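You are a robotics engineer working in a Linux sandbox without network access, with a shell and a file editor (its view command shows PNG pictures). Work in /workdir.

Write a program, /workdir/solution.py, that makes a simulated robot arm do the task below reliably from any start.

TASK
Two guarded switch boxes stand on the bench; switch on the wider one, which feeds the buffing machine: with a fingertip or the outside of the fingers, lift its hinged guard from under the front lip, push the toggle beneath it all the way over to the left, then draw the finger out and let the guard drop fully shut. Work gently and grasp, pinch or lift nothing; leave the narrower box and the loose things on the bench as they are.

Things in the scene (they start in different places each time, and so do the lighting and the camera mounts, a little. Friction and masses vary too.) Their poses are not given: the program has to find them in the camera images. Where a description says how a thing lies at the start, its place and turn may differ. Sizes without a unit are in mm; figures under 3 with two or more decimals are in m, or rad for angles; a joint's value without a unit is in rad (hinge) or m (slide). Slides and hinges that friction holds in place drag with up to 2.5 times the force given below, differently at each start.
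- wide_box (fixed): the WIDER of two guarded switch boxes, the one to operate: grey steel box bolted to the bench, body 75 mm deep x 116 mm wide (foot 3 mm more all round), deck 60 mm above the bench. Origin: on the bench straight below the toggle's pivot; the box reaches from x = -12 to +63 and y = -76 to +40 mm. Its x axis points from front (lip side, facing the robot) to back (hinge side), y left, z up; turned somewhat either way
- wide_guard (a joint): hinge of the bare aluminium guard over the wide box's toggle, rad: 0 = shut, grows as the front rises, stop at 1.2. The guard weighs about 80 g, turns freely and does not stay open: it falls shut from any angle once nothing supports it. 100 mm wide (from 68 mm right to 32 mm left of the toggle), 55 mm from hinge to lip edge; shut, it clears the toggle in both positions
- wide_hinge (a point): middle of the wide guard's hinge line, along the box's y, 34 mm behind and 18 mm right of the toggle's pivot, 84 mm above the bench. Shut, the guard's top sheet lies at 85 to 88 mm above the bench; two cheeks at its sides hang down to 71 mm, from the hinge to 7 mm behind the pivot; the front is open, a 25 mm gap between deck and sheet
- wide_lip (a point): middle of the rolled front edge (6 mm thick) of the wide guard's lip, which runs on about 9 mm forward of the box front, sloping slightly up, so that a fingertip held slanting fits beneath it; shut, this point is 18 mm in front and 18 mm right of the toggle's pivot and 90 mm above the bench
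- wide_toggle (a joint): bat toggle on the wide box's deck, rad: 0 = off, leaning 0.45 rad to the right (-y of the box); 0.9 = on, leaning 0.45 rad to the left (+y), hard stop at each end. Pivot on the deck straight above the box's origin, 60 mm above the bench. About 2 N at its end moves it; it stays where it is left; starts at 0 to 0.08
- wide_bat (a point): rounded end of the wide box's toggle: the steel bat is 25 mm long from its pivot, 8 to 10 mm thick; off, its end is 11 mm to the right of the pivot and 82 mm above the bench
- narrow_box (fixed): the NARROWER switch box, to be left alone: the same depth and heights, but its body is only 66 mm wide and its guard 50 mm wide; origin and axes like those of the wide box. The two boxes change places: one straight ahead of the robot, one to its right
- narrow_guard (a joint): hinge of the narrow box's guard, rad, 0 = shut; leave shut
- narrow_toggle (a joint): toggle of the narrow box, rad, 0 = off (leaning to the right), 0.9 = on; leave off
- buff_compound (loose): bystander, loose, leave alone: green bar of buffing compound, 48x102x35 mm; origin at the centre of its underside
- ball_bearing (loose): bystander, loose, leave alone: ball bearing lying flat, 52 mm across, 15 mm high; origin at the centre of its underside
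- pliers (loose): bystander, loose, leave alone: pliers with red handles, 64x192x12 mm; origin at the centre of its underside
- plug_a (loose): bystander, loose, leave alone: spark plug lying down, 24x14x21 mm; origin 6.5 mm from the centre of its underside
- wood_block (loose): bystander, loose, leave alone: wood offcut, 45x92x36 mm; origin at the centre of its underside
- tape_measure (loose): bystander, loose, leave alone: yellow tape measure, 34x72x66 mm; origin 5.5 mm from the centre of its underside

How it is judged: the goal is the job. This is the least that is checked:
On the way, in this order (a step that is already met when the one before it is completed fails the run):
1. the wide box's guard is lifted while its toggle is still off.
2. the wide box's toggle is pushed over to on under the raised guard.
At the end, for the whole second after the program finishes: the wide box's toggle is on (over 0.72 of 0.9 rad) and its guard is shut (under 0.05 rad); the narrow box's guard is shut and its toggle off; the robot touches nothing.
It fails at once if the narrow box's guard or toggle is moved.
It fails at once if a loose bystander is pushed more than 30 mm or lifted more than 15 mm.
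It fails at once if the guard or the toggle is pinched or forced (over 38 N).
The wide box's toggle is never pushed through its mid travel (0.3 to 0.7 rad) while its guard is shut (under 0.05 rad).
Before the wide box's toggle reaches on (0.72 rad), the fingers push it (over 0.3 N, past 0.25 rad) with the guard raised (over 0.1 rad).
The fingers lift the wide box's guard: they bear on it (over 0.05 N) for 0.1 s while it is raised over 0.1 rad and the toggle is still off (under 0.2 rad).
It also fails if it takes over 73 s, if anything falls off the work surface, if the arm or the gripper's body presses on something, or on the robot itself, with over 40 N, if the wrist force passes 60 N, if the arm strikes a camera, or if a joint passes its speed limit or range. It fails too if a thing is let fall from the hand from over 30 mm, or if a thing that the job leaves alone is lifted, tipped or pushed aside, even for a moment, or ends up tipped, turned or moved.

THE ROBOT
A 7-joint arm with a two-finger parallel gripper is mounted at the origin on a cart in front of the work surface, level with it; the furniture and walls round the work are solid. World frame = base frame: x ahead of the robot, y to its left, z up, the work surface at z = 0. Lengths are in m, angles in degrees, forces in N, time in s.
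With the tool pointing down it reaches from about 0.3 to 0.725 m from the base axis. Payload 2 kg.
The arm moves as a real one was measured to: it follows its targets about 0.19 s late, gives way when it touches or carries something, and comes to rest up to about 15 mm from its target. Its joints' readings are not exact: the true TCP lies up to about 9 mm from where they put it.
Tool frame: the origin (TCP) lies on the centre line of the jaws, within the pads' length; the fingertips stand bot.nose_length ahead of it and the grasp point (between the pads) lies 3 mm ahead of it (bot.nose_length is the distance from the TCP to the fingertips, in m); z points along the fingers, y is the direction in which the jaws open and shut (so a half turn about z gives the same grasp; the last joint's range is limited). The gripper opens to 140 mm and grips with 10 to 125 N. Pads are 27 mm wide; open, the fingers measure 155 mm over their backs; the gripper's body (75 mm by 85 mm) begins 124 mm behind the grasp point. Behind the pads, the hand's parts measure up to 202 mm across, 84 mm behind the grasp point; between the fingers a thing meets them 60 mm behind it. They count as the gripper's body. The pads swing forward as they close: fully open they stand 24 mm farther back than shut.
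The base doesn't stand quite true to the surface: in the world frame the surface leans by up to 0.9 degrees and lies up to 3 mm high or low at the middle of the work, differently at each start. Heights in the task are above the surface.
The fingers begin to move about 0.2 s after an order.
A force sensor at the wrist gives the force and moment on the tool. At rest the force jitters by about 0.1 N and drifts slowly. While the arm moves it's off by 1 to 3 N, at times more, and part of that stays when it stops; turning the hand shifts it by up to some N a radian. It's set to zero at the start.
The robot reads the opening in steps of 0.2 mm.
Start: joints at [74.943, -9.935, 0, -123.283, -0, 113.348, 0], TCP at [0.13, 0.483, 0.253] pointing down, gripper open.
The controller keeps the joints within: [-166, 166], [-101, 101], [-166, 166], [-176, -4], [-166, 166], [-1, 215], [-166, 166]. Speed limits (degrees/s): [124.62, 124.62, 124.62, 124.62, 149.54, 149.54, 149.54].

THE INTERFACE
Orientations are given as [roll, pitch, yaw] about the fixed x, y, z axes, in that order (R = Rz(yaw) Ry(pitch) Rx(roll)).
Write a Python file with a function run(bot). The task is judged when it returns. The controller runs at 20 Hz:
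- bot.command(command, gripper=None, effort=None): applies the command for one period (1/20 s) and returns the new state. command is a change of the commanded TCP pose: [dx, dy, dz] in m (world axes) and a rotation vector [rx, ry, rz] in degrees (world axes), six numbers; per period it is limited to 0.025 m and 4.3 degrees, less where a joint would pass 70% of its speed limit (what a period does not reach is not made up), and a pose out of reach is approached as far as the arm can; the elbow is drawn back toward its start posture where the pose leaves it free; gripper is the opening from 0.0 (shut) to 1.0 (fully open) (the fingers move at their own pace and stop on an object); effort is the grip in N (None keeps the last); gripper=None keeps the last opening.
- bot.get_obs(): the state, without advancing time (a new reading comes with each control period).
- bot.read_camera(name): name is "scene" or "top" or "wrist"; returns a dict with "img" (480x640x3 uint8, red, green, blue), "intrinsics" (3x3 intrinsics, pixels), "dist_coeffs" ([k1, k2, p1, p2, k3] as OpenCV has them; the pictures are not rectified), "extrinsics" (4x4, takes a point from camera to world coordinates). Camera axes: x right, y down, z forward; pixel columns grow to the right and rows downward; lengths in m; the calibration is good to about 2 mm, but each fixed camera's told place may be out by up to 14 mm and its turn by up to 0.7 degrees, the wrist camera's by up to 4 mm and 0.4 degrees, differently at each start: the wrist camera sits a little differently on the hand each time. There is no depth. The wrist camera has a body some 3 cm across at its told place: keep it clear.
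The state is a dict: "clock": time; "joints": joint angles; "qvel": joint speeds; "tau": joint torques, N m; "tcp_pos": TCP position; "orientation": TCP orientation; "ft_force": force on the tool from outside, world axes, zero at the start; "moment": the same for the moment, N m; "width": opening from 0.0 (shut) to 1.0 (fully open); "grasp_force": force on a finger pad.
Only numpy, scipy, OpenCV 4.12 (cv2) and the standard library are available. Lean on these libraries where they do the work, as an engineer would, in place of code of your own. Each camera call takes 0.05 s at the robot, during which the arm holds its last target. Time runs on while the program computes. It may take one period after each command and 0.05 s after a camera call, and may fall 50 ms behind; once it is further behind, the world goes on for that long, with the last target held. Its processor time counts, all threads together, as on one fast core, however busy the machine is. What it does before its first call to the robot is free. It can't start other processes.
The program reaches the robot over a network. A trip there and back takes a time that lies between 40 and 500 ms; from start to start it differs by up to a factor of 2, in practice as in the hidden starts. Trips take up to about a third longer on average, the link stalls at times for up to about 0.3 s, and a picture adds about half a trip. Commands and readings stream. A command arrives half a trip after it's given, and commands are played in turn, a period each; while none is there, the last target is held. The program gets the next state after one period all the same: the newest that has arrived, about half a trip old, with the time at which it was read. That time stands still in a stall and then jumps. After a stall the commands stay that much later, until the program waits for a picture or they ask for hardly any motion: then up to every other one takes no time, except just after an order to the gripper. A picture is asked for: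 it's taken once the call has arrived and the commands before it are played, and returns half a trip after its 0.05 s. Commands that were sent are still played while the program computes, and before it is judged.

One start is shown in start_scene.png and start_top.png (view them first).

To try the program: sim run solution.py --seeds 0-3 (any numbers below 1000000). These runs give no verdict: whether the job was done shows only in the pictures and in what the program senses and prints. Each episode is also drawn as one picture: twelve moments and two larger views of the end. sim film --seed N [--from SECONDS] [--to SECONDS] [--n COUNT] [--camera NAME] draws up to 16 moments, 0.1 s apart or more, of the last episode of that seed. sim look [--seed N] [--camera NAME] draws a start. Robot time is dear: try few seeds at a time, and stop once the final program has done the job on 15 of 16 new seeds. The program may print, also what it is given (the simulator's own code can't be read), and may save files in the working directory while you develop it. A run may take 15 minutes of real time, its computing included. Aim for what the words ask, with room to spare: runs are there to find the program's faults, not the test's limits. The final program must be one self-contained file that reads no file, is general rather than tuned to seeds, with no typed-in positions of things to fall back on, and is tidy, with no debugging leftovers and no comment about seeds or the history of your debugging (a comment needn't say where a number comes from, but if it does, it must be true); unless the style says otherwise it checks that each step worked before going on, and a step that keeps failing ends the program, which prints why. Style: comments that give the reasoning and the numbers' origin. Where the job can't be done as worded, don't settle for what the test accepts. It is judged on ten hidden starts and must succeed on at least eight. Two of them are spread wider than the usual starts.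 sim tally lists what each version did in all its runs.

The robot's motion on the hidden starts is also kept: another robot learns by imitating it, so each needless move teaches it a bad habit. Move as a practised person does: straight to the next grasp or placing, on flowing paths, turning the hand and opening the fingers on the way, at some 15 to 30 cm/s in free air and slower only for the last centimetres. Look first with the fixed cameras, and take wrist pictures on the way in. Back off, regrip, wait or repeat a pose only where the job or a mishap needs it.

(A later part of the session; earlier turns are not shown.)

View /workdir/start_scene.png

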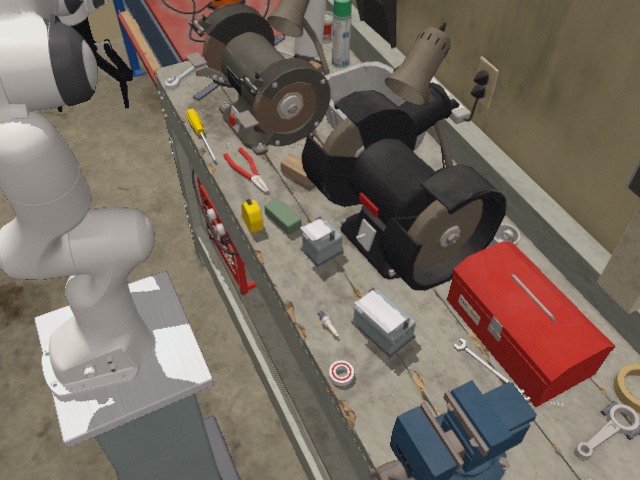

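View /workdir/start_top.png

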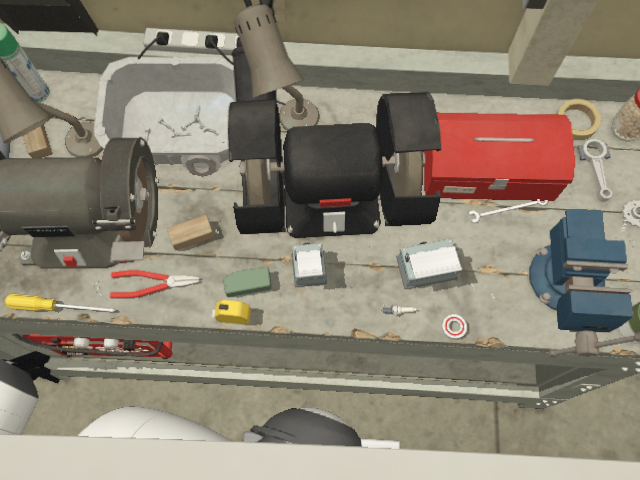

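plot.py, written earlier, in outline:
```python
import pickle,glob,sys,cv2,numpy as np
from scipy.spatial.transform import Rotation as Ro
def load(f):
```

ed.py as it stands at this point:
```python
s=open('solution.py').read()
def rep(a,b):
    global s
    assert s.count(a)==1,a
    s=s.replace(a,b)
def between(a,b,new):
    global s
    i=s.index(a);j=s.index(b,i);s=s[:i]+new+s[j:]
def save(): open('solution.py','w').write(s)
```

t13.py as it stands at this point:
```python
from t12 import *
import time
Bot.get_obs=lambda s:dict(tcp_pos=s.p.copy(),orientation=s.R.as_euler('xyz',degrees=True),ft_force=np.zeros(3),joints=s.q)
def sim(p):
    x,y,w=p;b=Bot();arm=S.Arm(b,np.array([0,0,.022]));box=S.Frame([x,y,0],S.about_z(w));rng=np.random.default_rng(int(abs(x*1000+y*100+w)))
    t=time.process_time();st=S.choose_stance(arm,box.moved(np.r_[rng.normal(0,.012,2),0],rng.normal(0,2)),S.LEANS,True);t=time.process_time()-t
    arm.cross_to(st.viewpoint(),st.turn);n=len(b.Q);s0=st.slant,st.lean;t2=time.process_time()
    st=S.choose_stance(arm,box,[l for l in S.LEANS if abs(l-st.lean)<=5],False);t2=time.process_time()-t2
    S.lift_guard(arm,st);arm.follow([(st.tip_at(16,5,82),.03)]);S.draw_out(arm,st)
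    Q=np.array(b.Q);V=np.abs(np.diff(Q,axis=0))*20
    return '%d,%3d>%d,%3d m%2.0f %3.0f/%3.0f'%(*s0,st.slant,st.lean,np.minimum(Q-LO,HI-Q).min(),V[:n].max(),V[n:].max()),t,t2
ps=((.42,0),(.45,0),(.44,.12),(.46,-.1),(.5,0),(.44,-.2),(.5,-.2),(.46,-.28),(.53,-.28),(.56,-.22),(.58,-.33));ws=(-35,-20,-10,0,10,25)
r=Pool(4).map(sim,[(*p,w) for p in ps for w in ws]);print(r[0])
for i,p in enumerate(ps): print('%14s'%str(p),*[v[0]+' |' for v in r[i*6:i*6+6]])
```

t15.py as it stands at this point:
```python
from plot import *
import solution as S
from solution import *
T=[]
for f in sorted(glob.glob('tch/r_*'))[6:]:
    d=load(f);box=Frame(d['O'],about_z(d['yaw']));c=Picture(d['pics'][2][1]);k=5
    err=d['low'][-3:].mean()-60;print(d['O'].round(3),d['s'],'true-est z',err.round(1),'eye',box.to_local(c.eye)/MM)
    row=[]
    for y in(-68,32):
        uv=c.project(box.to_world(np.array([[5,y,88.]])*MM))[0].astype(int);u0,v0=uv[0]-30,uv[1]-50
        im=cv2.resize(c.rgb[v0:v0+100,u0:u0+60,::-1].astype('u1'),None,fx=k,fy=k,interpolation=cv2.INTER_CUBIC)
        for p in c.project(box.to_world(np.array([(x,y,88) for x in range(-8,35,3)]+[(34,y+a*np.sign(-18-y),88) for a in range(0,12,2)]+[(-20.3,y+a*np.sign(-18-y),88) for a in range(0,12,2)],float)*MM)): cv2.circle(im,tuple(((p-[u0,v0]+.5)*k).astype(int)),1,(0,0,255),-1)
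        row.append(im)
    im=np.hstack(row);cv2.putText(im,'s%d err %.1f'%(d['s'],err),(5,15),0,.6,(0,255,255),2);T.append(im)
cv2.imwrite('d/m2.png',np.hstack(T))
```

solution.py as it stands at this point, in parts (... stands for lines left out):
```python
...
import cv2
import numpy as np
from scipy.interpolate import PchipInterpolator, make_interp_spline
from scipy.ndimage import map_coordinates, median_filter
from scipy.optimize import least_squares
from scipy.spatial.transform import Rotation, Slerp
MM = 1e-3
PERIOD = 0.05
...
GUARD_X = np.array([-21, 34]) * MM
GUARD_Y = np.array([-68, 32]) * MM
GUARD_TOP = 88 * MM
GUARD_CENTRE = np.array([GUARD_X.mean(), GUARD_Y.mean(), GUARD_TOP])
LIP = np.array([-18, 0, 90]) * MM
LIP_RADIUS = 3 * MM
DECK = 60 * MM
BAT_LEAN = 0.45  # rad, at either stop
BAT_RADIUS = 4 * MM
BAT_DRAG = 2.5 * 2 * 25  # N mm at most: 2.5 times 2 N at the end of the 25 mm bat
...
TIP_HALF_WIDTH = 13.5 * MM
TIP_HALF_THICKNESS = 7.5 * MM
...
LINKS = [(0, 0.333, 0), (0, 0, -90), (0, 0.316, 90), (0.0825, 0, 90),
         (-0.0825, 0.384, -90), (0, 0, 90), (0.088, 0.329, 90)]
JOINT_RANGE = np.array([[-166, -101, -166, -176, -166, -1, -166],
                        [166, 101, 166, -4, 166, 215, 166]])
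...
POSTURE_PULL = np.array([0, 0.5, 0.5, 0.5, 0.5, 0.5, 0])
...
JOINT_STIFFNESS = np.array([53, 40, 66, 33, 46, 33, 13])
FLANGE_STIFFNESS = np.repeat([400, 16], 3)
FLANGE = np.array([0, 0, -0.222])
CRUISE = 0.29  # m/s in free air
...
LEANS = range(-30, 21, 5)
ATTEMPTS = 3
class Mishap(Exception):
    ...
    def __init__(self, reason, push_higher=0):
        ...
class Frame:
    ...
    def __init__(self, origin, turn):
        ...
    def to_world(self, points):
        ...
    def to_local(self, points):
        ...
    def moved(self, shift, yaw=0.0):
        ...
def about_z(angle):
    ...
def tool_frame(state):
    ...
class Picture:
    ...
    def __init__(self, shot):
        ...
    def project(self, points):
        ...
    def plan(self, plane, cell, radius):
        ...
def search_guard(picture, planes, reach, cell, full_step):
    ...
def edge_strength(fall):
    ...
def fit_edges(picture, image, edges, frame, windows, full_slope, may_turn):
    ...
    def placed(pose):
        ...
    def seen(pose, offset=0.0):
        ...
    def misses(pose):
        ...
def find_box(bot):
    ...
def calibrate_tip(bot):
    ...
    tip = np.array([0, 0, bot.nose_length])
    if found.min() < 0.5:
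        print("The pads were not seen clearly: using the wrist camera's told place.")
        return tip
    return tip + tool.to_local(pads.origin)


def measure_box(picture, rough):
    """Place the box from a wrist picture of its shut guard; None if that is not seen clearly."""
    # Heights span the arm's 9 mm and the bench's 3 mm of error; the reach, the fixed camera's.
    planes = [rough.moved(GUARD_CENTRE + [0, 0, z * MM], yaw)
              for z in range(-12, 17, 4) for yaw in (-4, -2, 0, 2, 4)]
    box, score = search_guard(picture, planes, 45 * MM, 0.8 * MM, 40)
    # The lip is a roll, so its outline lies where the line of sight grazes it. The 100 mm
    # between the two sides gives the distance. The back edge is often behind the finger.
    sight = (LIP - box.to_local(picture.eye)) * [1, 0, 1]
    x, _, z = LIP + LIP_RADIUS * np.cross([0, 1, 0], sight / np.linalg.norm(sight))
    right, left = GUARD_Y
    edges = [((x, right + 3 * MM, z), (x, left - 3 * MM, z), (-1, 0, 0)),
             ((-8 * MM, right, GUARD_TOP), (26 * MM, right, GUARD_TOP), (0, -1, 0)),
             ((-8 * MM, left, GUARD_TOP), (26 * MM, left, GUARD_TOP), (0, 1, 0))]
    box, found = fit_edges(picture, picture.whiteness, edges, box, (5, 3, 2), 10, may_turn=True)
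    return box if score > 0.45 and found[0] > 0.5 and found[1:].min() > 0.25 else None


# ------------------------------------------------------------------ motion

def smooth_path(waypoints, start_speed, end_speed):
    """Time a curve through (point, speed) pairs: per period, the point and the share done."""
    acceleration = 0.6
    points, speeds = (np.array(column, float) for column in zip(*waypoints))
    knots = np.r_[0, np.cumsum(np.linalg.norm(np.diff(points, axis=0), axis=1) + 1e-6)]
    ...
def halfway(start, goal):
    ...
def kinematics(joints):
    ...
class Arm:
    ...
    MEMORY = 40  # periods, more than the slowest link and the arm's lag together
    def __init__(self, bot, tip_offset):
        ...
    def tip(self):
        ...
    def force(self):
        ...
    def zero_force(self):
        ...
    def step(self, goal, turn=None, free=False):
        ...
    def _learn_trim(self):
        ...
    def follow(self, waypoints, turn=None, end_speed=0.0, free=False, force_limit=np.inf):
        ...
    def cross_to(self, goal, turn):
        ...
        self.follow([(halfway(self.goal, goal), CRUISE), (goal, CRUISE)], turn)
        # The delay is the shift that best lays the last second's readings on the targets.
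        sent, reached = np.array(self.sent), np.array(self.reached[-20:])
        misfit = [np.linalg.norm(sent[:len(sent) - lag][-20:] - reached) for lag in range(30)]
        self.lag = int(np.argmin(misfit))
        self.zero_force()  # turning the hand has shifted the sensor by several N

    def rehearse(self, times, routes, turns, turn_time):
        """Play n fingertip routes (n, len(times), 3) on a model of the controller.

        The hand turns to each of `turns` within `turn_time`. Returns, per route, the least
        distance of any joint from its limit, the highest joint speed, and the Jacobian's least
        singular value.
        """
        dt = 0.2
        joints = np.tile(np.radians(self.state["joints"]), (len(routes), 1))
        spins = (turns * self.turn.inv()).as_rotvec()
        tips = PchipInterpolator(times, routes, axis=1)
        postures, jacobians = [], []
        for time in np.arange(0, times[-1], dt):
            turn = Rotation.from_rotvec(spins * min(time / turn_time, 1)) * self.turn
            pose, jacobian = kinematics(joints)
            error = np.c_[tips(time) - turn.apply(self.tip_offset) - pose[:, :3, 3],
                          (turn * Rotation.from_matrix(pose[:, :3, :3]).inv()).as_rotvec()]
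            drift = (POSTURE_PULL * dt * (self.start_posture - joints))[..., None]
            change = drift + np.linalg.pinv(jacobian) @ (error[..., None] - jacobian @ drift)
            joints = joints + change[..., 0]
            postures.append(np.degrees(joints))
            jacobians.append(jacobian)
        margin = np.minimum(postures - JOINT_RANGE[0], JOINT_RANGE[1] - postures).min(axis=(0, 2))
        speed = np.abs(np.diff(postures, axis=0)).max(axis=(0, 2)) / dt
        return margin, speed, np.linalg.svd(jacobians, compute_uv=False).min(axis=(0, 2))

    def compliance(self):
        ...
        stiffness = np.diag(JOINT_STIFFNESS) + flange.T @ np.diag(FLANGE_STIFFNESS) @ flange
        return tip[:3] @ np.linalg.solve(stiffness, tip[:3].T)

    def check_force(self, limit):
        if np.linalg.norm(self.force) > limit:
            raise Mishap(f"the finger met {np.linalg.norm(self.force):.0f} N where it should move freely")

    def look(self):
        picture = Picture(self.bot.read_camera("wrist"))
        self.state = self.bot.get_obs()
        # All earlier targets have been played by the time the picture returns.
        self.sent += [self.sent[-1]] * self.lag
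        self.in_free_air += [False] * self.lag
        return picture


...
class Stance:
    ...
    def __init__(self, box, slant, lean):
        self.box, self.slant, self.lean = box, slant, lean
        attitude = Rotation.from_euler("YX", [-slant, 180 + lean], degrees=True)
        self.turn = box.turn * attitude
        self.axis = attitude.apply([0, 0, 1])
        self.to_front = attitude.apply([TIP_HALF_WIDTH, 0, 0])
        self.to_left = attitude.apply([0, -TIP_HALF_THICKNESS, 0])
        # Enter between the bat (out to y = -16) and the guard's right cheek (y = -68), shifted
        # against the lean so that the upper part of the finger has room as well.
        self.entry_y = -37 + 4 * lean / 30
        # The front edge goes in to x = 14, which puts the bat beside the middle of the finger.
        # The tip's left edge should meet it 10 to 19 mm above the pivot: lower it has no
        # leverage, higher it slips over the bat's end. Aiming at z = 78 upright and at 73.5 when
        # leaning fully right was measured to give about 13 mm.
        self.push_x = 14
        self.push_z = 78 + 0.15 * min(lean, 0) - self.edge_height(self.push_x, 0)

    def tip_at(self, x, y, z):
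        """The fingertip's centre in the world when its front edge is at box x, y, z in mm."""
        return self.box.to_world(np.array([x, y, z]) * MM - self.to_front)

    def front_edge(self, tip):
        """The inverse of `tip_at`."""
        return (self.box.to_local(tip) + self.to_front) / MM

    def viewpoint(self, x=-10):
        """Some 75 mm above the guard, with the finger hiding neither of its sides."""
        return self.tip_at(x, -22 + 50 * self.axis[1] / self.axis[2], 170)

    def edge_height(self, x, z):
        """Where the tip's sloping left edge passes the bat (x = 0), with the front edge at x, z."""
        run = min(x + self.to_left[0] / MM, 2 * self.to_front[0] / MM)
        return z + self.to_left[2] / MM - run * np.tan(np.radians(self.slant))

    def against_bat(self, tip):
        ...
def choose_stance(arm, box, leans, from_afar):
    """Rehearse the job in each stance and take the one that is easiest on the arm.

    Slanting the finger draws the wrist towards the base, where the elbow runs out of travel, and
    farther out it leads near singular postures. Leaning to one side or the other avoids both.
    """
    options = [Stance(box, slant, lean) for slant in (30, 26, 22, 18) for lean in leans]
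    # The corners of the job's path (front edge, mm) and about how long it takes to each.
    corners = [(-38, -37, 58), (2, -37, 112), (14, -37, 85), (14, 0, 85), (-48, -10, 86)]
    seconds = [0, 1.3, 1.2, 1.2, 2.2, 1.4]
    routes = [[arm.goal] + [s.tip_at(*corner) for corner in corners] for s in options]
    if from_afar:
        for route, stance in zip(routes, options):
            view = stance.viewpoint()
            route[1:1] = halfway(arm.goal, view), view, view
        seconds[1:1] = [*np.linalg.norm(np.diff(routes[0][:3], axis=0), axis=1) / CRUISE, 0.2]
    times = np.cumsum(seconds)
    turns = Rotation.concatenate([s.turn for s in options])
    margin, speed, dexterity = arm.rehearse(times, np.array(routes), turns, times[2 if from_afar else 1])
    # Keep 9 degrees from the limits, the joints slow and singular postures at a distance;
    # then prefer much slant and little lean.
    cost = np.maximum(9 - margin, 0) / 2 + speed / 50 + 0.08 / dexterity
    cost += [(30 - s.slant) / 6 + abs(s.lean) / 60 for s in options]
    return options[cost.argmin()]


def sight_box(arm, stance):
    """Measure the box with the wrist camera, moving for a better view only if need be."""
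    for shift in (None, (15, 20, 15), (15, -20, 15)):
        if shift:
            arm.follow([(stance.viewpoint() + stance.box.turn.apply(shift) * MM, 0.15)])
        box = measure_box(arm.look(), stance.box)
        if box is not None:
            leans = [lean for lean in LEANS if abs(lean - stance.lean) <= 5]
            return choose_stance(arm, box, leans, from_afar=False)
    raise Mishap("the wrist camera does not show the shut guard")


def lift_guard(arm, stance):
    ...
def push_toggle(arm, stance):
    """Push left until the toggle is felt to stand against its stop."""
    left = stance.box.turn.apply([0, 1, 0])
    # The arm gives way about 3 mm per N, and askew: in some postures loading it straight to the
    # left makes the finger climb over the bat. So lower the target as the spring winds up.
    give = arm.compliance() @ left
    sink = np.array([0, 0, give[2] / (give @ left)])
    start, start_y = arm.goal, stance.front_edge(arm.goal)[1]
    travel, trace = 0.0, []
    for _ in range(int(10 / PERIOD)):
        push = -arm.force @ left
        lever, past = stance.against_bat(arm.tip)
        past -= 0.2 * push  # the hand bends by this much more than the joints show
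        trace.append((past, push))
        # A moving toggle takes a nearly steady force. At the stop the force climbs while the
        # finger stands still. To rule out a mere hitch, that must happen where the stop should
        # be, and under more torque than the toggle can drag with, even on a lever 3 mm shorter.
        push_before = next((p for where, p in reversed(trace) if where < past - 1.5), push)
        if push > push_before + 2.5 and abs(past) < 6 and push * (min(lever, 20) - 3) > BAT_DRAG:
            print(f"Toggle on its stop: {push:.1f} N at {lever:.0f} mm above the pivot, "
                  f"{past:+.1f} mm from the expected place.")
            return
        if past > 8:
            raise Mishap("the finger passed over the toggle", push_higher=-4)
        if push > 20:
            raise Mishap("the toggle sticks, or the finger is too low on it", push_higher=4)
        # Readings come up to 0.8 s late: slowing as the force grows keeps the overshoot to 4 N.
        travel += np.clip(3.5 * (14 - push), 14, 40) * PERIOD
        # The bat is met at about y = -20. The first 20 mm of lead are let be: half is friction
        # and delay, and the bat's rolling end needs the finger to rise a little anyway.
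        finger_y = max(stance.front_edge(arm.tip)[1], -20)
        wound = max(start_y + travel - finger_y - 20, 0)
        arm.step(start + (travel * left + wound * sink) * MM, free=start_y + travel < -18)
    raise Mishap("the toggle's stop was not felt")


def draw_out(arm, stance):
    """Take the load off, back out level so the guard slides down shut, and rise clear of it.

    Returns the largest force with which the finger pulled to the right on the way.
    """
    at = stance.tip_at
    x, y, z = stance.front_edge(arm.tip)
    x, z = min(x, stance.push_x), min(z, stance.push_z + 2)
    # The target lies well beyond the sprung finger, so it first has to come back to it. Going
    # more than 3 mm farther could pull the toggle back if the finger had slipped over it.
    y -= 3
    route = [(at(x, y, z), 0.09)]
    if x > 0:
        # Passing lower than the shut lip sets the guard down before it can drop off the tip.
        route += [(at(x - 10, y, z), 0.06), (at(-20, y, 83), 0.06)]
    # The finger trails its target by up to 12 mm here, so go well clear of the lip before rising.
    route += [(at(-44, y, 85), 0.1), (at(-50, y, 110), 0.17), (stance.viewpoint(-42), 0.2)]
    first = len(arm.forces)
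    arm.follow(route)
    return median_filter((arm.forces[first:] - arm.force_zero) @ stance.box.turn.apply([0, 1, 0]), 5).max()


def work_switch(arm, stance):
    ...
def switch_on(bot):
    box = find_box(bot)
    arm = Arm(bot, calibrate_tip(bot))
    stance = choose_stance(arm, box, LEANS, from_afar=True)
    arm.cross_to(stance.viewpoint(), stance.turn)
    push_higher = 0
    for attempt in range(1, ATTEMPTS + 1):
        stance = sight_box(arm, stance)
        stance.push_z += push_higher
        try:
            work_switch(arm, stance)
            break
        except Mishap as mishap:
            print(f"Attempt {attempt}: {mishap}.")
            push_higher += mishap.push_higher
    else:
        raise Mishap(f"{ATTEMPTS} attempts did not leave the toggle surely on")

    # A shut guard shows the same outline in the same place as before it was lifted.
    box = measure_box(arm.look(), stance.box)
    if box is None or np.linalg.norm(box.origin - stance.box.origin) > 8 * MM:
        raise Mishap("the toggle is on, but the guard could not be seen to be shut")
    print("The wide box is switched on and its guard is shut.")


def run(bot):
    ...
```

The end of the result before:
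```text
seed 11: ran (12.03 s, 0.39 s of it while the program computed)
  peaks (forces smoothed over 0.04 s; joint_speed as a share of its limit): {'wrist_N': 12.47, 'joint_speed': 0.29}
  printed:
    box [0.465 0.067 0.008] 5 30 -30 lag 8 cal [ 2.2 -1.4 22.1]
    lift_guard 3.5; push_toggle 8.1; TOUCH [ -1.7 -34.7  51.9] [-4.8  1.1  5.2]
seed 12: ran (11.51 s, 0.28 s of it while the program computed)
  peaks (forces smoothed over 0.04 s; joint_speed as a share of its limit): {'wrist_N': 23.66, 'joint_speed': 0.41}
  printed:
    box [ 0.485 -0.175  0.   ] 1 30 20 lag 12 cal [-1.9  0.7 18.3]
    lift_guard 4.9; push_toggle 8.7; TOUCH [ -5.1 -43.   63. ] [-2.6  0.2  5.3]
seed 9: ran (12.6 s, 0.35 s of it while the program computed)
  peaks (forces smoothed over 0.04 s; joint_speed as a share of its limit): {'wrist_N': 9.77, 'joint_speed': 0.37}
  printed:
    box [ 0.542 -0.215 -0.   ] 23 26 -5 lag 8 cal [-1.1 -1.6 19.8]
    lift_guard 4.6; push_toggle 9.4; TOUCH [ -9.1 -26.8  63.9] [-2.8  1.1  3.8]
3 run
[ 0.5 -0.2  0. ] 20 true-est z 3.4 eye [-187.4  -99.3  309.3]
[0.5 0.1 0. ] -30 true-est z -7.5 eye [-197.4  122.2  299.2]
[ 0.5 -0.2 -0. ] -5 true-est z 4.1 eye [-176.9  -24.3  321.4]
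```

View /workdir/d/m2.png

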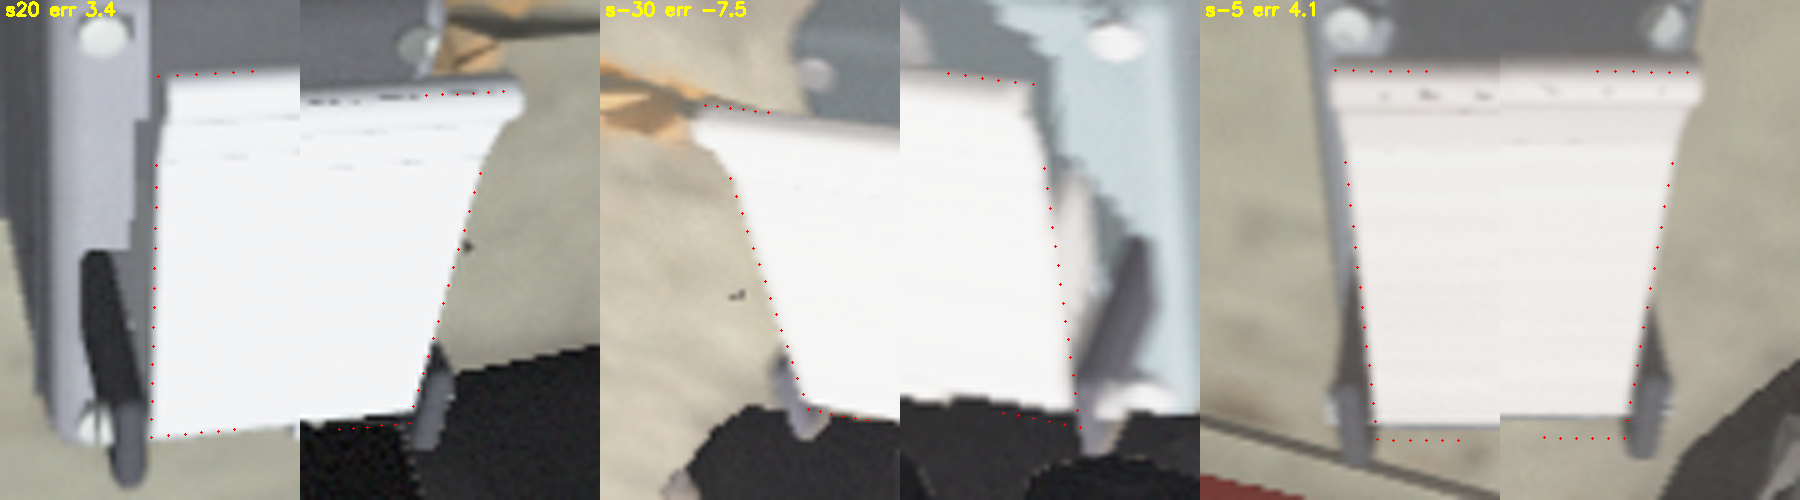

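```bash
cd /workdir; python3 - <<'E'
from plot import *
import solution as S
for f in sorted(glob.glob('keep/r_*')):
    d=load(f)
    if d['s']==20:
        i0=np.argmax(d['tag']=='push');i=np.argmax(d['tag']=='draw')
        a=S.Arm.__new__(S.Arm);a.state=d['L'][i0][1];a.turn=S.tool_frame(a.state).turn;a.tip_offset=d['off'];B=S.about_z(d['yaw']).as_matrix();print(B.T@a.compliance()@B*1000)
        for k in range(i0,i+20,5): print(k-i0,d['tip'][k],(d['goal']+d['trim'])[k-d['lag']],d['f'][k]-d['f'][i0],d['low'][k].round(1),d['q'][k].round())
E
```

```text
[[ 2.3  0.   1.2]
 [ 0.   3.5 -0.5]
 [ 1.2 -0.5  1.3]]
0 [ -1.2 -32.5  78.2] [  5.2 -31.2  76.4] [0. 0. 0.] 69.7 [  52.  -25.  -99. -140.   16.  143.  -72.]
5 [  1.3 -30.9  78.2] [  7.2 -27.9  77. ] [-0.2  0.2  0. ] 69.7 [  52.  -26.  -99. -140.   15.  143.  -71.]
10 [  2.5 -30.2  77.9] [  8.4 -28.3  77.3] [ 0.4 -0.1  0.3] 69.4 [  53.  -27.  -99. -140.   14.  143.  -71.]
15 [  4.8 -26.1  77.3] [  7.1 -21.4  76.5] [ 0.3 -0.3  0.3] 68.8 [  53.  -27.  -99. -140.   14.  144.  -70.]
20 [  6.1 -15.5  74.9] [ 6.3 -9.1 75.2] [-0.3 -2.1  0.4] 66.5 [  52.  -27.  -97. -142.   14.  145.  -70.]
25 [  6.2 -15.   75.2] [ 6.7  2.  75.4] [ 0.2 -4.7 -0.9] 66.8 [  50.  -27.  -95. -143.   14.  147.  -69.]
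30 [  6.4 -13.6  76. ] [ 6.6 12.  74.2] [-1.2 -6.5  1.2] 67.6 [  48.  -27.  -94. -144.   14.  149.  -69.]
35 [  6.6 -11.3  77.2] [ 6.6 22.  73.5] [-2.7 -8.1  3.1] 68.8 [  47.  -27.  -92. -146.   14.  150.  -69.]
40 [ 6.9 -7.8 78.3] [ 6.6 30.2 72.5] [-4.1 -8.8  5.6] 70.0 [  45.  -27.  -90. -147.   14.  151.  -69.]
45 [ 7.2 -2.7 78.5] [ 6.6 36.4 72. ] [-5.9 -9.4  7.4] 70.2 [  45.  -27.  -89. -147.   15.  151.  -69.]
50 [ 7.2 -2.6 78.7] [ 6.6 41.4 71.6] [ -5.3 -10.6   6.1] 70.4 [  44.  -26.  -88. -148.   16.  152.  -69.]
55 [ 7.3 -2.1 78.9] [ 6.6 45.6 71.6] [ -5.3 -12.9   7.1] 70.7 [  42.  -24.  -85. -149.   19.  153.  -70.]
60 [ 7.3 -2.1 78.9] [ 6.6 49.5 71.5] [ -5.3 -12.8   6.9] 70.8 [  42.  -24.  -85. -149.   19.  153.  -70.]
65 [ 7.4 -2.2 78.9] [ 6.6 53.  71.1] [ -5.8 -11.9   7.8] 70.7 [  42.  -24.  -85. -149.   19.  153.  -70.]
70 [ 7.2 -3.3 78.8] [ 7.4 37.6 72.9] [-3.  -5.1  5.7] 70.5 [  43.  -24.  -86. -148.   20.  152.  -71.]
[[ 2.2 -0.1  1.4]
 [-0.1  3.6 -0.4]
 [ 1.4 -0.4  1.4]]
0 [ -2.2 -37.4  77.7] [  3.  -38.7  81.5] [0. 0. 0.] 69.3 [  58.  -22.  -97. -142.   24.  150.  -69.]
5 [  0.1 -35.8  77.8] [  3.9 -34.1  76.8] [-0.  -0.1  0.5] 69.3 [  58.  -23.  -97. -142.   23.  150.  -68.]
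10 [  2.5 -32.7  78.1] [  5.8 -29.7  77.6] [ 0.3 -0.4  0.6] 69.6 [  58.  -23.  -97. -142.   22.  151.  -67.]
15 [  5.7 -21.7  77.4] [  7.  -23.2  77.9] [0.6 0.1 0.5] 68.9 [  58.  -24.  -95. -143.   22.  152.  -66.]
20 [  6.1 -15.   76.1] [  6.1 -14.2  77.4] [ 0.7 -1.7  0.7] 67.6 [  58.  -24.  -94. -145.   22.  153.  -65.]
25 [  6.3 -14.6  76.3] [ 4.3 -3.2 75.9] [ 0.7 -4.3  0.9] 67.9 [  56.  -24.  -92. -146.   22.  155.  -65.]
30 [  6.4 -14.2  76.5] [ 4.1  6.8 75.5] [-0.1 -6.8  1.5] 68.2 [  55.  -24.  -91. -147.   22.  157.  -65.]
35 [  6.7 -13.   76.9] [ 4.1 16.8 74.9] [-1.3 -8.4  3.5] 68.6 [  54.  -24.  -89. -148.   22.  158.  -64.]
40 [  7.5 -10.7  77. ] [ 4.1 25.7 74. ] [ -2.3 -10.1   4.6] 68.7 [  54.  -24.  -88. -148.   22.  159.  -64.]
45 [  7.7 -10.   77.2] [ 4.1 32.6 73.3] [ -3.2 -11.5   5.2] 68.9 [  53.  -24.  -88. -149.   22.  160.  -64.]
50 [ 7.8 -9.4 77.4] [ 4.1 37.4 73. ] [ -4.3 -12.7   5.4] 69.1 [  53.  -24.  -87. -149.   23.  161.  -64.]
55 [ 7.9 -8.9 77.6] [ 4.1 41.  72.8] [ -5.3 -13.5   7.1] 69.3 [  52.  -23.  -86. -150.   23.  161.  -64.]
60 [ 8.1 -8.  77.6] [ 4.1 44.5 72.5] [ -5.9 -13.5   7.9] 69.4 [  52.  -23.  -86. -150.   24.  161.  -64.]
65 [ 8.3 -7.3 77.8] [ 4.1 48.  72.2] [ -7.5 -14.1   9.5] 69.6 [  52.  -23.  -85. -150.   25.  162.  -64.]
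70 [ 8.4 -5.4 78.3] [ 4.1 51.5 71.8] [ -9.7 -14.5  12.4] 70.0 [  52.  -22.  -85. -150.   25.  162.  -64.]
75 [ 8.6 -2.5 78.5] [ 4.1 55.  71.6] [-10.3 -14.9  13.3] 70.2 [  51.  -22.  -84. -151.   26.  162.  -64.]
80 [ 8.7 -2.3 78.5] [ 4.1 58.5 71.3] [-11.5 -15.4  14.4] 70.3 [  51.  -22.  -84. -151.   27.  162.  -64.]
85 [ 8.8 -2.2 78.6] [ 4.1 62.  71.2] [-12.5 -16.3  15.3] 70.4 [  51.  -22.  -83. -151.   27.  163.  -65.]
90 [ 8.8 -2.  78.6] [ 4.1 65.5 71. ] [-14.4 -16.8  17. ] 70.4 [  50.  -22.  -82. -151.   28.  163.  -65.]
95 [ 9.  -1.7 78.7] [ 4.1 69.  70.7] [-17.3 -18.3  21.2] 70.5 [  50.  -21.  -81. -152.   30.  164.  -66.]
100 [ 9.  -1.7 78.7] [ 4.1 72.5 70.3] [-17.2 -18.2  20.9] 70.5 [  50.  -21.  -81. -152.   30.  164.  -66.]
105 [ 8.9 -2.4 78.8] [ 4.1 76.  69.9] [-12.9 -13.   17.8] 70.6 [  50.  -21.  -81. -152.   30.  164.  -66.]
110 [ 8.3 -3.3 79. ] [ 4.3 60.7 71.5] [-1.5 -8.3  5.3] 70.7 [  50.  -21.  -82. -151.   30.  162.  -67.]
```

```bash
cd /workdir; python3 - <<'E'
from ed import *
between('def measure_box','# ------------------------------------------------------------------ motion','''def guard_edges(picture, box):
    """The shut guard's lip and two sides. Its back edge is often behind the finger."""
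    # The lip is a roll, so its outline lies where the line of sight grazes it.
    sight = (LIP - box.to_local(picture.eye)) * [1, 0, 1]
    x, _, z = LIP + LIP_RADIUS * np.cross([0, 1, 0], sight / np.linalg.norm(sight))
    right, left = GUARD_Y
    return [((x, right + 3 * MM, z), (x, left - 3 * MM, z), (-1, 0, 0)),
            ((-8 * MM, right, GUARD_TOP), (26 * MM, right, GUARD_TOP), (0, -1, 0)),
            ((-8 * MM, left, GUARD_TOP), (26 * MM, left, GUARD_TOP), (0, 1, 0))]


def measure_box(picture, rough):
    """Place the box from a wrist picture of its shut guard; None if that is not seen clearly."""
    # Heights span the arm's 9 mm and the bench's 3 mm of error; the reach, the fixed camera's.
    planes = [rough.moved(GUARD_CENTRE + [0, 0, z * MM], yaw)
              for z in range(-12, 17, 4) for yaw in (-4, -2, 0, 2, 4)]
    box, score = search_guard(picture, planes, 45 * MM, 0.8 * MM, 40)
    # The 100 mm between the two sides gives the distance.
    box, found = fit_edges(picture, picture.whiteness, guard_edges(picture, box), box,
                           (5, 3, 2), 10, may_turn=True)
    return box if score > 0.45 and found[0] > 0.5 and found[1:].min() > 0.25 else None


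def guard_is_down(picture, box):
    """Whether the lip is back where it was, within the 5 mm that the arm's readings may drift."""
    seen, found = fit_edges(picture, picture.whiteness, guard_edges(picture, box)[:1], box,
                            (9, 3), 10, may_turn=False)
    return found[0] > 0.5 and np.linalg.norm(seen.origin - box.origin) < 5 * MM


''')
between('''    # A shut guard shows''','''        raise Mishap("the toggle is on''','''    if not guard_is_down(arm.look(), stance.box):
''')
rep('''    def rehearse(self, times, routes, turns, turn_time):''','''    def rehearse(self, times, routes, turn_times, turns):''')
rep('''        The hand turns to each of `turns` within `turn_time`. Returns, per route, the least
        distance of any joint from its limit, the highest joint speed, and the Jacobian's least
        singular value.''','''        `turns` holds the n orientations to be reached at each of `turn_times`. Returns, per
        route, the least distance of any joint from its limit, the highest joint speed, and the
        Jacobian's least singular value.''')
rep('''        spins = (turns * self.turn.inv()).as_rotvec()
''','''        spins = [np.zeros((len(routes), 3))] + [(t * self.turn.inv()).as_rotvec() for t in turns]
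        spin = make_interp_spline([0, *turn_times], spins, k=1)
''')
rep('spins * min(time / turn_time, 1)','spin(min(time, turn_times[-1]))')
rep('''        attitude = Rotation.from_euler("YX", [-slant, 180 + lean], degrees=True)
        self.turn = box.turn * attitude
        self.axis = attitude.apply([0, 0, 1])
''','''        attitude = self.attitude(slant, lean)
        self.turn = box.turn * attitude
''')
rep('''    def tip_at(''','''        # The box is measured from some 80 mm above the guard with the camera between its sides:
        # seen from beside, their lit faces add to the width and falsify the distance by up to
        # 8 mm. So most of the lean waits for the way down, and for the elbow's sake some slant.
        view_lean = np.clip(lean, -10, 10)
        self.view_turn = box.turn * self.attitude(slant - 0.4 * abs(lean - view_lean), view_lean)
        self.viewpoint = self.tip_at(-10, -12 + 2.3 * view_lean, 170)

    @staticmethod
    def attitude(slant, lean):
        return Rotation.from_euler("YX", [-slant, 180 + lean], degrees=True)

    def tip_at(''')
between('    def viewpoint(','    def edge_height','')
between('''    if from_afar:''','''    # Keep 9''','''    turns = [Rotation.concatenate([s.turn for s in options])]
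    if from_afar:
        for route, stance in zip(routes, options):
            route[1:1] = halfway(arm.goal, stance.viewpoint), stance.viewpoint
        seconds[1:1] = np.linalg.norm(np.diff(routes[0][:3], axis=0), axis=1) / CRUISE
        turns.insert(0, Rotation.concatenate([s.view_turn for s in options]))
    times = np.cumsum(seconds)
    turn_times = times[2:4] if from_afar else times[1:2]
    margin, speed, dexterity = arm.rehearse(times, np.array(routes), turn_times, turns)
''')
between('''    for shift in (None''','''        box = measure_box(arm.look(), stance.box)
        if box is not''','''    for shift in ((0, 0, 0), (15, 15, 15), (15, -15, 15)):
        point = stance.viewpoint + stance.box.turn.apply(shift) * MM
        if np.linalg.norm(point - arm.goal) > MM:
            arm.follow([(point, 0.1)], stance.view_turn)
''')
rep('abs(lean - stance.lean) <= 5','abs(lean - stance.lean) <= 10')
rep('arm.cross_to(stance.viewpoint(), stance.turn)','arm.cross_to(stance.viewpoint, stance.view_turn)')
rep('(stance.viewpoint(-42), 0.2)','(at(-46, y, 165), 0.2)')
rep('''    def look(self):
''','''    def look(self):
        for _ in range(4):  # the arm arrives 0.19 s after its target; sooner, the picture blurs
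            self.step(self.goal)
''')
between('''    # The arm gives way about 3 mm per N, and askew''','''    for _ in range(int(10''','''    # The arm gives way about 3 mm per N, and askew: in some postures loading it straight to the
    # left makes the finger climb over the bat. So lower the target as the spring winds up.
    compliance = arm.compliance()
    give = compliance @ left
    sink = np.array([0, 0, give[2] / (give @ left)])
    start, start_y = arm.goal, stance.front_edge(arm.goal)[1]
    travel, relief, trace = 0.0, np.zeros(3), []
''')
rep('''        arm.step(start + (travel * left + wound * sink) * MM,''','''        if push > 3:
            # The pad clings to the bat, so any mismatch in x or z builds up force. Yield to it,
            # slowly enough for the delay, but keep a little weight on the finger.
            stray = arm.force + push * left - [0, 0, 0.2 * push]
            relief = np.clip(relief + compliance @ stray * 0.6 / (arm.lag + 2), -12 * MM, 12 * MM)
        arm.step(start + (travel * left + wound * sink) * MM + relief,''')
save()
E
sed -i 's/arm.cross_to(st.viewpoint(),st.turn)/arm.cross_to(st.viewpoint,st.view_turn)/; s/<=5\]/<=10]/' t13.py; OMP_NUM_THREADS=1 python3 t13.py
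sed -n '/^PEEK=False/,$p' touch.py > touchtail.py; cat solution.py devtail.py touchtail.py > touch2.py; sim run touch2.py --seeds 11,8,2,15,12,9 | grep -v drawn; python3 xz.py; mv tch tch0; mkdir tch; mv d/r_* tch; sed -i "s/\[6:\]//; s/np.hstack(T)/np.vstack([np.hstack(T[:3]),np.hstack(T[3:])])/" t15.py; python3 t15.py
```

View /workdir/d/m2.png

View /workdir/d/xz.png

```text
('30,-20>30,-20 m10  42/ 40', 0.09738347, 0.04762008000000001)
     (0.42, 0) 30,-20>30,-20 m10  42/ 40 | 18,-30>30,-30 m 9  35/ 85 | 18,-30>18,-30 m10  34/ 61 | 18,-30>18,-30 m 6  34/ 63 | 30, 20>18, 20 m 7  32/ 34 | 30, 20>30, 20 m10  36/ 43 |
     (0.45, 0) 30,-20>30,-15 m13  41/ 32 | 30,-25>30,-25 m 8  36/ 60 | 22,-30>26,-30 m 9  34/ 83 | 18,-30>22,-30 m 9  33/ 85 | 22, 20>26, 20 m 6  31/ 48 | 30, 10>30, 15 m10  35/ 42 |
  (0.44, 0.12) 30,-15>30,-10 m19  53/ 28 | 30,-20>30,-15 m14  44/ 34 | 30,-25>30,-20 m11  42/ 45 | 30,-30>30,-30 m 9  34/ 73 | 22,-30>26,-30 m 8  32/ 88 | 26, 20>22, 20 m10  34/ 44 |
  (0.46, -0.1) 30,-25>30,-20 m12  33/ 45 | 30,-30>30,-25 m 6  34/ 82 | 22, 20>22, 20 m 7  33/ 46 | 26, 20>30, 20 m 7  36/ 54 | 30, 15>30, 10 m 6  32/ 48 | 30,  0>30,  0 m 6  35/ 47 |
      (0.5, 0) 30,-20>30,-10 m17  34/ 43 | 30,-30>30,-20 m15  33/ 58 | 30,-25>30,-20 m10  36/ 75 | 30,-30>30,-30 m11  33/102 | 30, 15>30, 15 m 7  32/ 59 | 30, 10>30,  5 m 8  34/ 56 |
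  (0.44, -0.2) 30,-20>30,-20 m 8  38/ 65 | 30, 20>22, 20 m 8  39/ 48 | 30, 15>30, 15 m 7  38/ 53 | 30, 10>30, 10 m 8  38/ 48 | 30, 10>30,  5 m12  34/ 42 | 30, 10>30,  0 m17  36/ 39 |
   (0.5, -0.2) 30,-20>30,-15 m17  33/ 62 | 30, 20>30, 20 m11  31/ 71 | 30, 15>30, 20 m17  30/ 62 | 30, 15>30, 15 m16  31/ 57 | 30, 10>30, 10 m18  36/ 52 | 30,  0>30,  0 m21  42/ 56 |
 (0.46, -0.28) 30,-25>30,-20 m16  35/ 82 | 30, 20>30, 20 m12  35/ 62 | 30, 10>30, 15 m15  35/ 52 | 30, 10>30, 10 m15  36/ 51 | 30, 10>30,  5 m14  36/ 50 | 30,  0>30,  0 m19  48/ 46 |
 (0.53, -0.28) 30,-20>30,-15 m25  30/ 63 | 30,-30>30,-25 m24  29/114 | 30, 10>30, 10 m17  38/ 64 | 30, 10>30,  0 m20  44/ 71 | 30,  5>30, -5 m21  52/ 68 | 30,-10>30,-10 m21  63/ 58 |
 (0.56, -0.22) 30,-25>30,-15 m28  29/ 52 | 30,-25>30,-20 m25  29/ 93 | 30, 10>30, 15 m18  37/ 73 | 30, 10>30,  5 m19  39/ 72 | 30, 10>30,  0 m22  52/ 64 | 30, -5>30, -5 m21  48/ 68 |
 (0.58, -0.33) 30,-15>30,-15 m26  29/ 52 | 30,-15>30,-10 m23  38/157 | 30,-20>30,-20 m22  43/116 | 26, -5>30,  0 m24  55/ 84 | 22, 20>30, 10 m31  51/ 33 | 26, 20>30, 10 m30  62/ 33 |
seed 11: ran (10.95 s, 0.37 s of it while the program computed)
  peaks (forces smoothed over 0.04 s; joint_speed as a share of its limit): {'wrist_N': 10.79, 'joint_speed': 0.57}
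  printed:
    box [ 0.461  0.061 -0.001] 4 26 -30 lag 8 cal [ 2.2 -1.4 22.1]
    lift_guard 4.0; push_toggle 7.8; TOUCH [ -3.2 -35.6  61.2] [-3.3  0.6  3.6]
seed 8: ran (13.07 s, 0.33 s of it while the program computed)
  peaks (forces smoothed over 0.04 s; joint_speed as a share of its limit): {'wrist_N': 16.22, 'joint_speed': 0.33}
  printed:
    box [0.448 0.079 0.004] -14 30 -20 lag 14 cal [ 0.3  1.3 19.8]
    lift_guard 4.4; push_toggle 9.4; TOUCH [ -3.  -32.3  60.4] [-3.3  0.9  4.1]
seed 2: ran (11.13 s, 0.38 s of it while the program computed)
  peaks (forces smoothed over 0.04 s; joint_speed as a share of its limit): {'wrist_N': 8.95, 'joint_speed': 0.42}
  printed:
    box [ 0.47  -0.015  0.001] -3 22 -30 lag 10 cal [ 2.1 -0.6 21.4]
    lift_guard 4.4; push_toggle 8.4; TOUCH [ -3.6 -34.3  69.5] [-3.4  2.4  6.1]
seed 15: ran (12.54 s, 0.35 s of it while the program computed)
  peaks (forces smoothed over 0.04 s; joint_speed as a share of its limit): {'wrist_N': 13.97, 'joint_speed': 0.38}
  printed:
    box [0.473 0.093 0.004] -6 30 -20 lag 12 cal [-1.1  3.9 18.3]
    lift_guard 4.5; push_toggle 8.6; TOUCH [ -0.8 -35.9  59.9] [-3.4 -0.1  3.9]
seed 12: ran (12.12 s, 0.29 s of it while the program computed)
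  peaks (forces smoothed over 0.04 s; joint_speed as a share of its limit): {'wrist_N': 22.18, 'joint_speed': 0.51}
  printed:
    box [ 0.485 -0.176  0.005] 2 30 20 lag 12 cal [-1.9  0.7 18.3]
    lift_guard 4.9; push_toggle 8.8; TOUCH [ -3.5 -43.3  58.2] [-2.7  0.   5.2]
seed 9: ran (11.57 s, 0.32 s of it while the program computed)
  peaks (forces smoothed over 0.04 s; joint_speed as a share of its limit): {'wrist_N': 24.56, 'joint_speed': 0.65}
  printed:
    box [ 0.542 -0.215 -0.   ] 23 30 -15 lag 8 cal [-1.1 -1.6 19.8]
    lift_guard 4.8; push_toggle 8.6; TOUCH [ -5.6 -32.7  62.4] [-6.   2.5  7.7]
6 run
[ 0.5 -0.   0. ] -30 true-est z 9.5 eye [-154.     5.1  344.7]
[ 0.5  0.1 -0. ] -30 true-est z 1.5 eye [-153.5   -3.2  368.3]
[0.5 0.1 0. ] -20 true-est z 0.2 eye [-163.5   14.5  338.6]
[0.4 0.1 0. ] -20 true-est z 0.8 eye [-160.7   -0.   339.8]
[ 0.5 -0.2  0. ] 20 true-est z -1.4 eye [-178.7  -15.5  325.2]
[ 0.5 -0.2 -0. ] -15 true-est z 2.8 eye [-177.3  -16.5  323.5]
```

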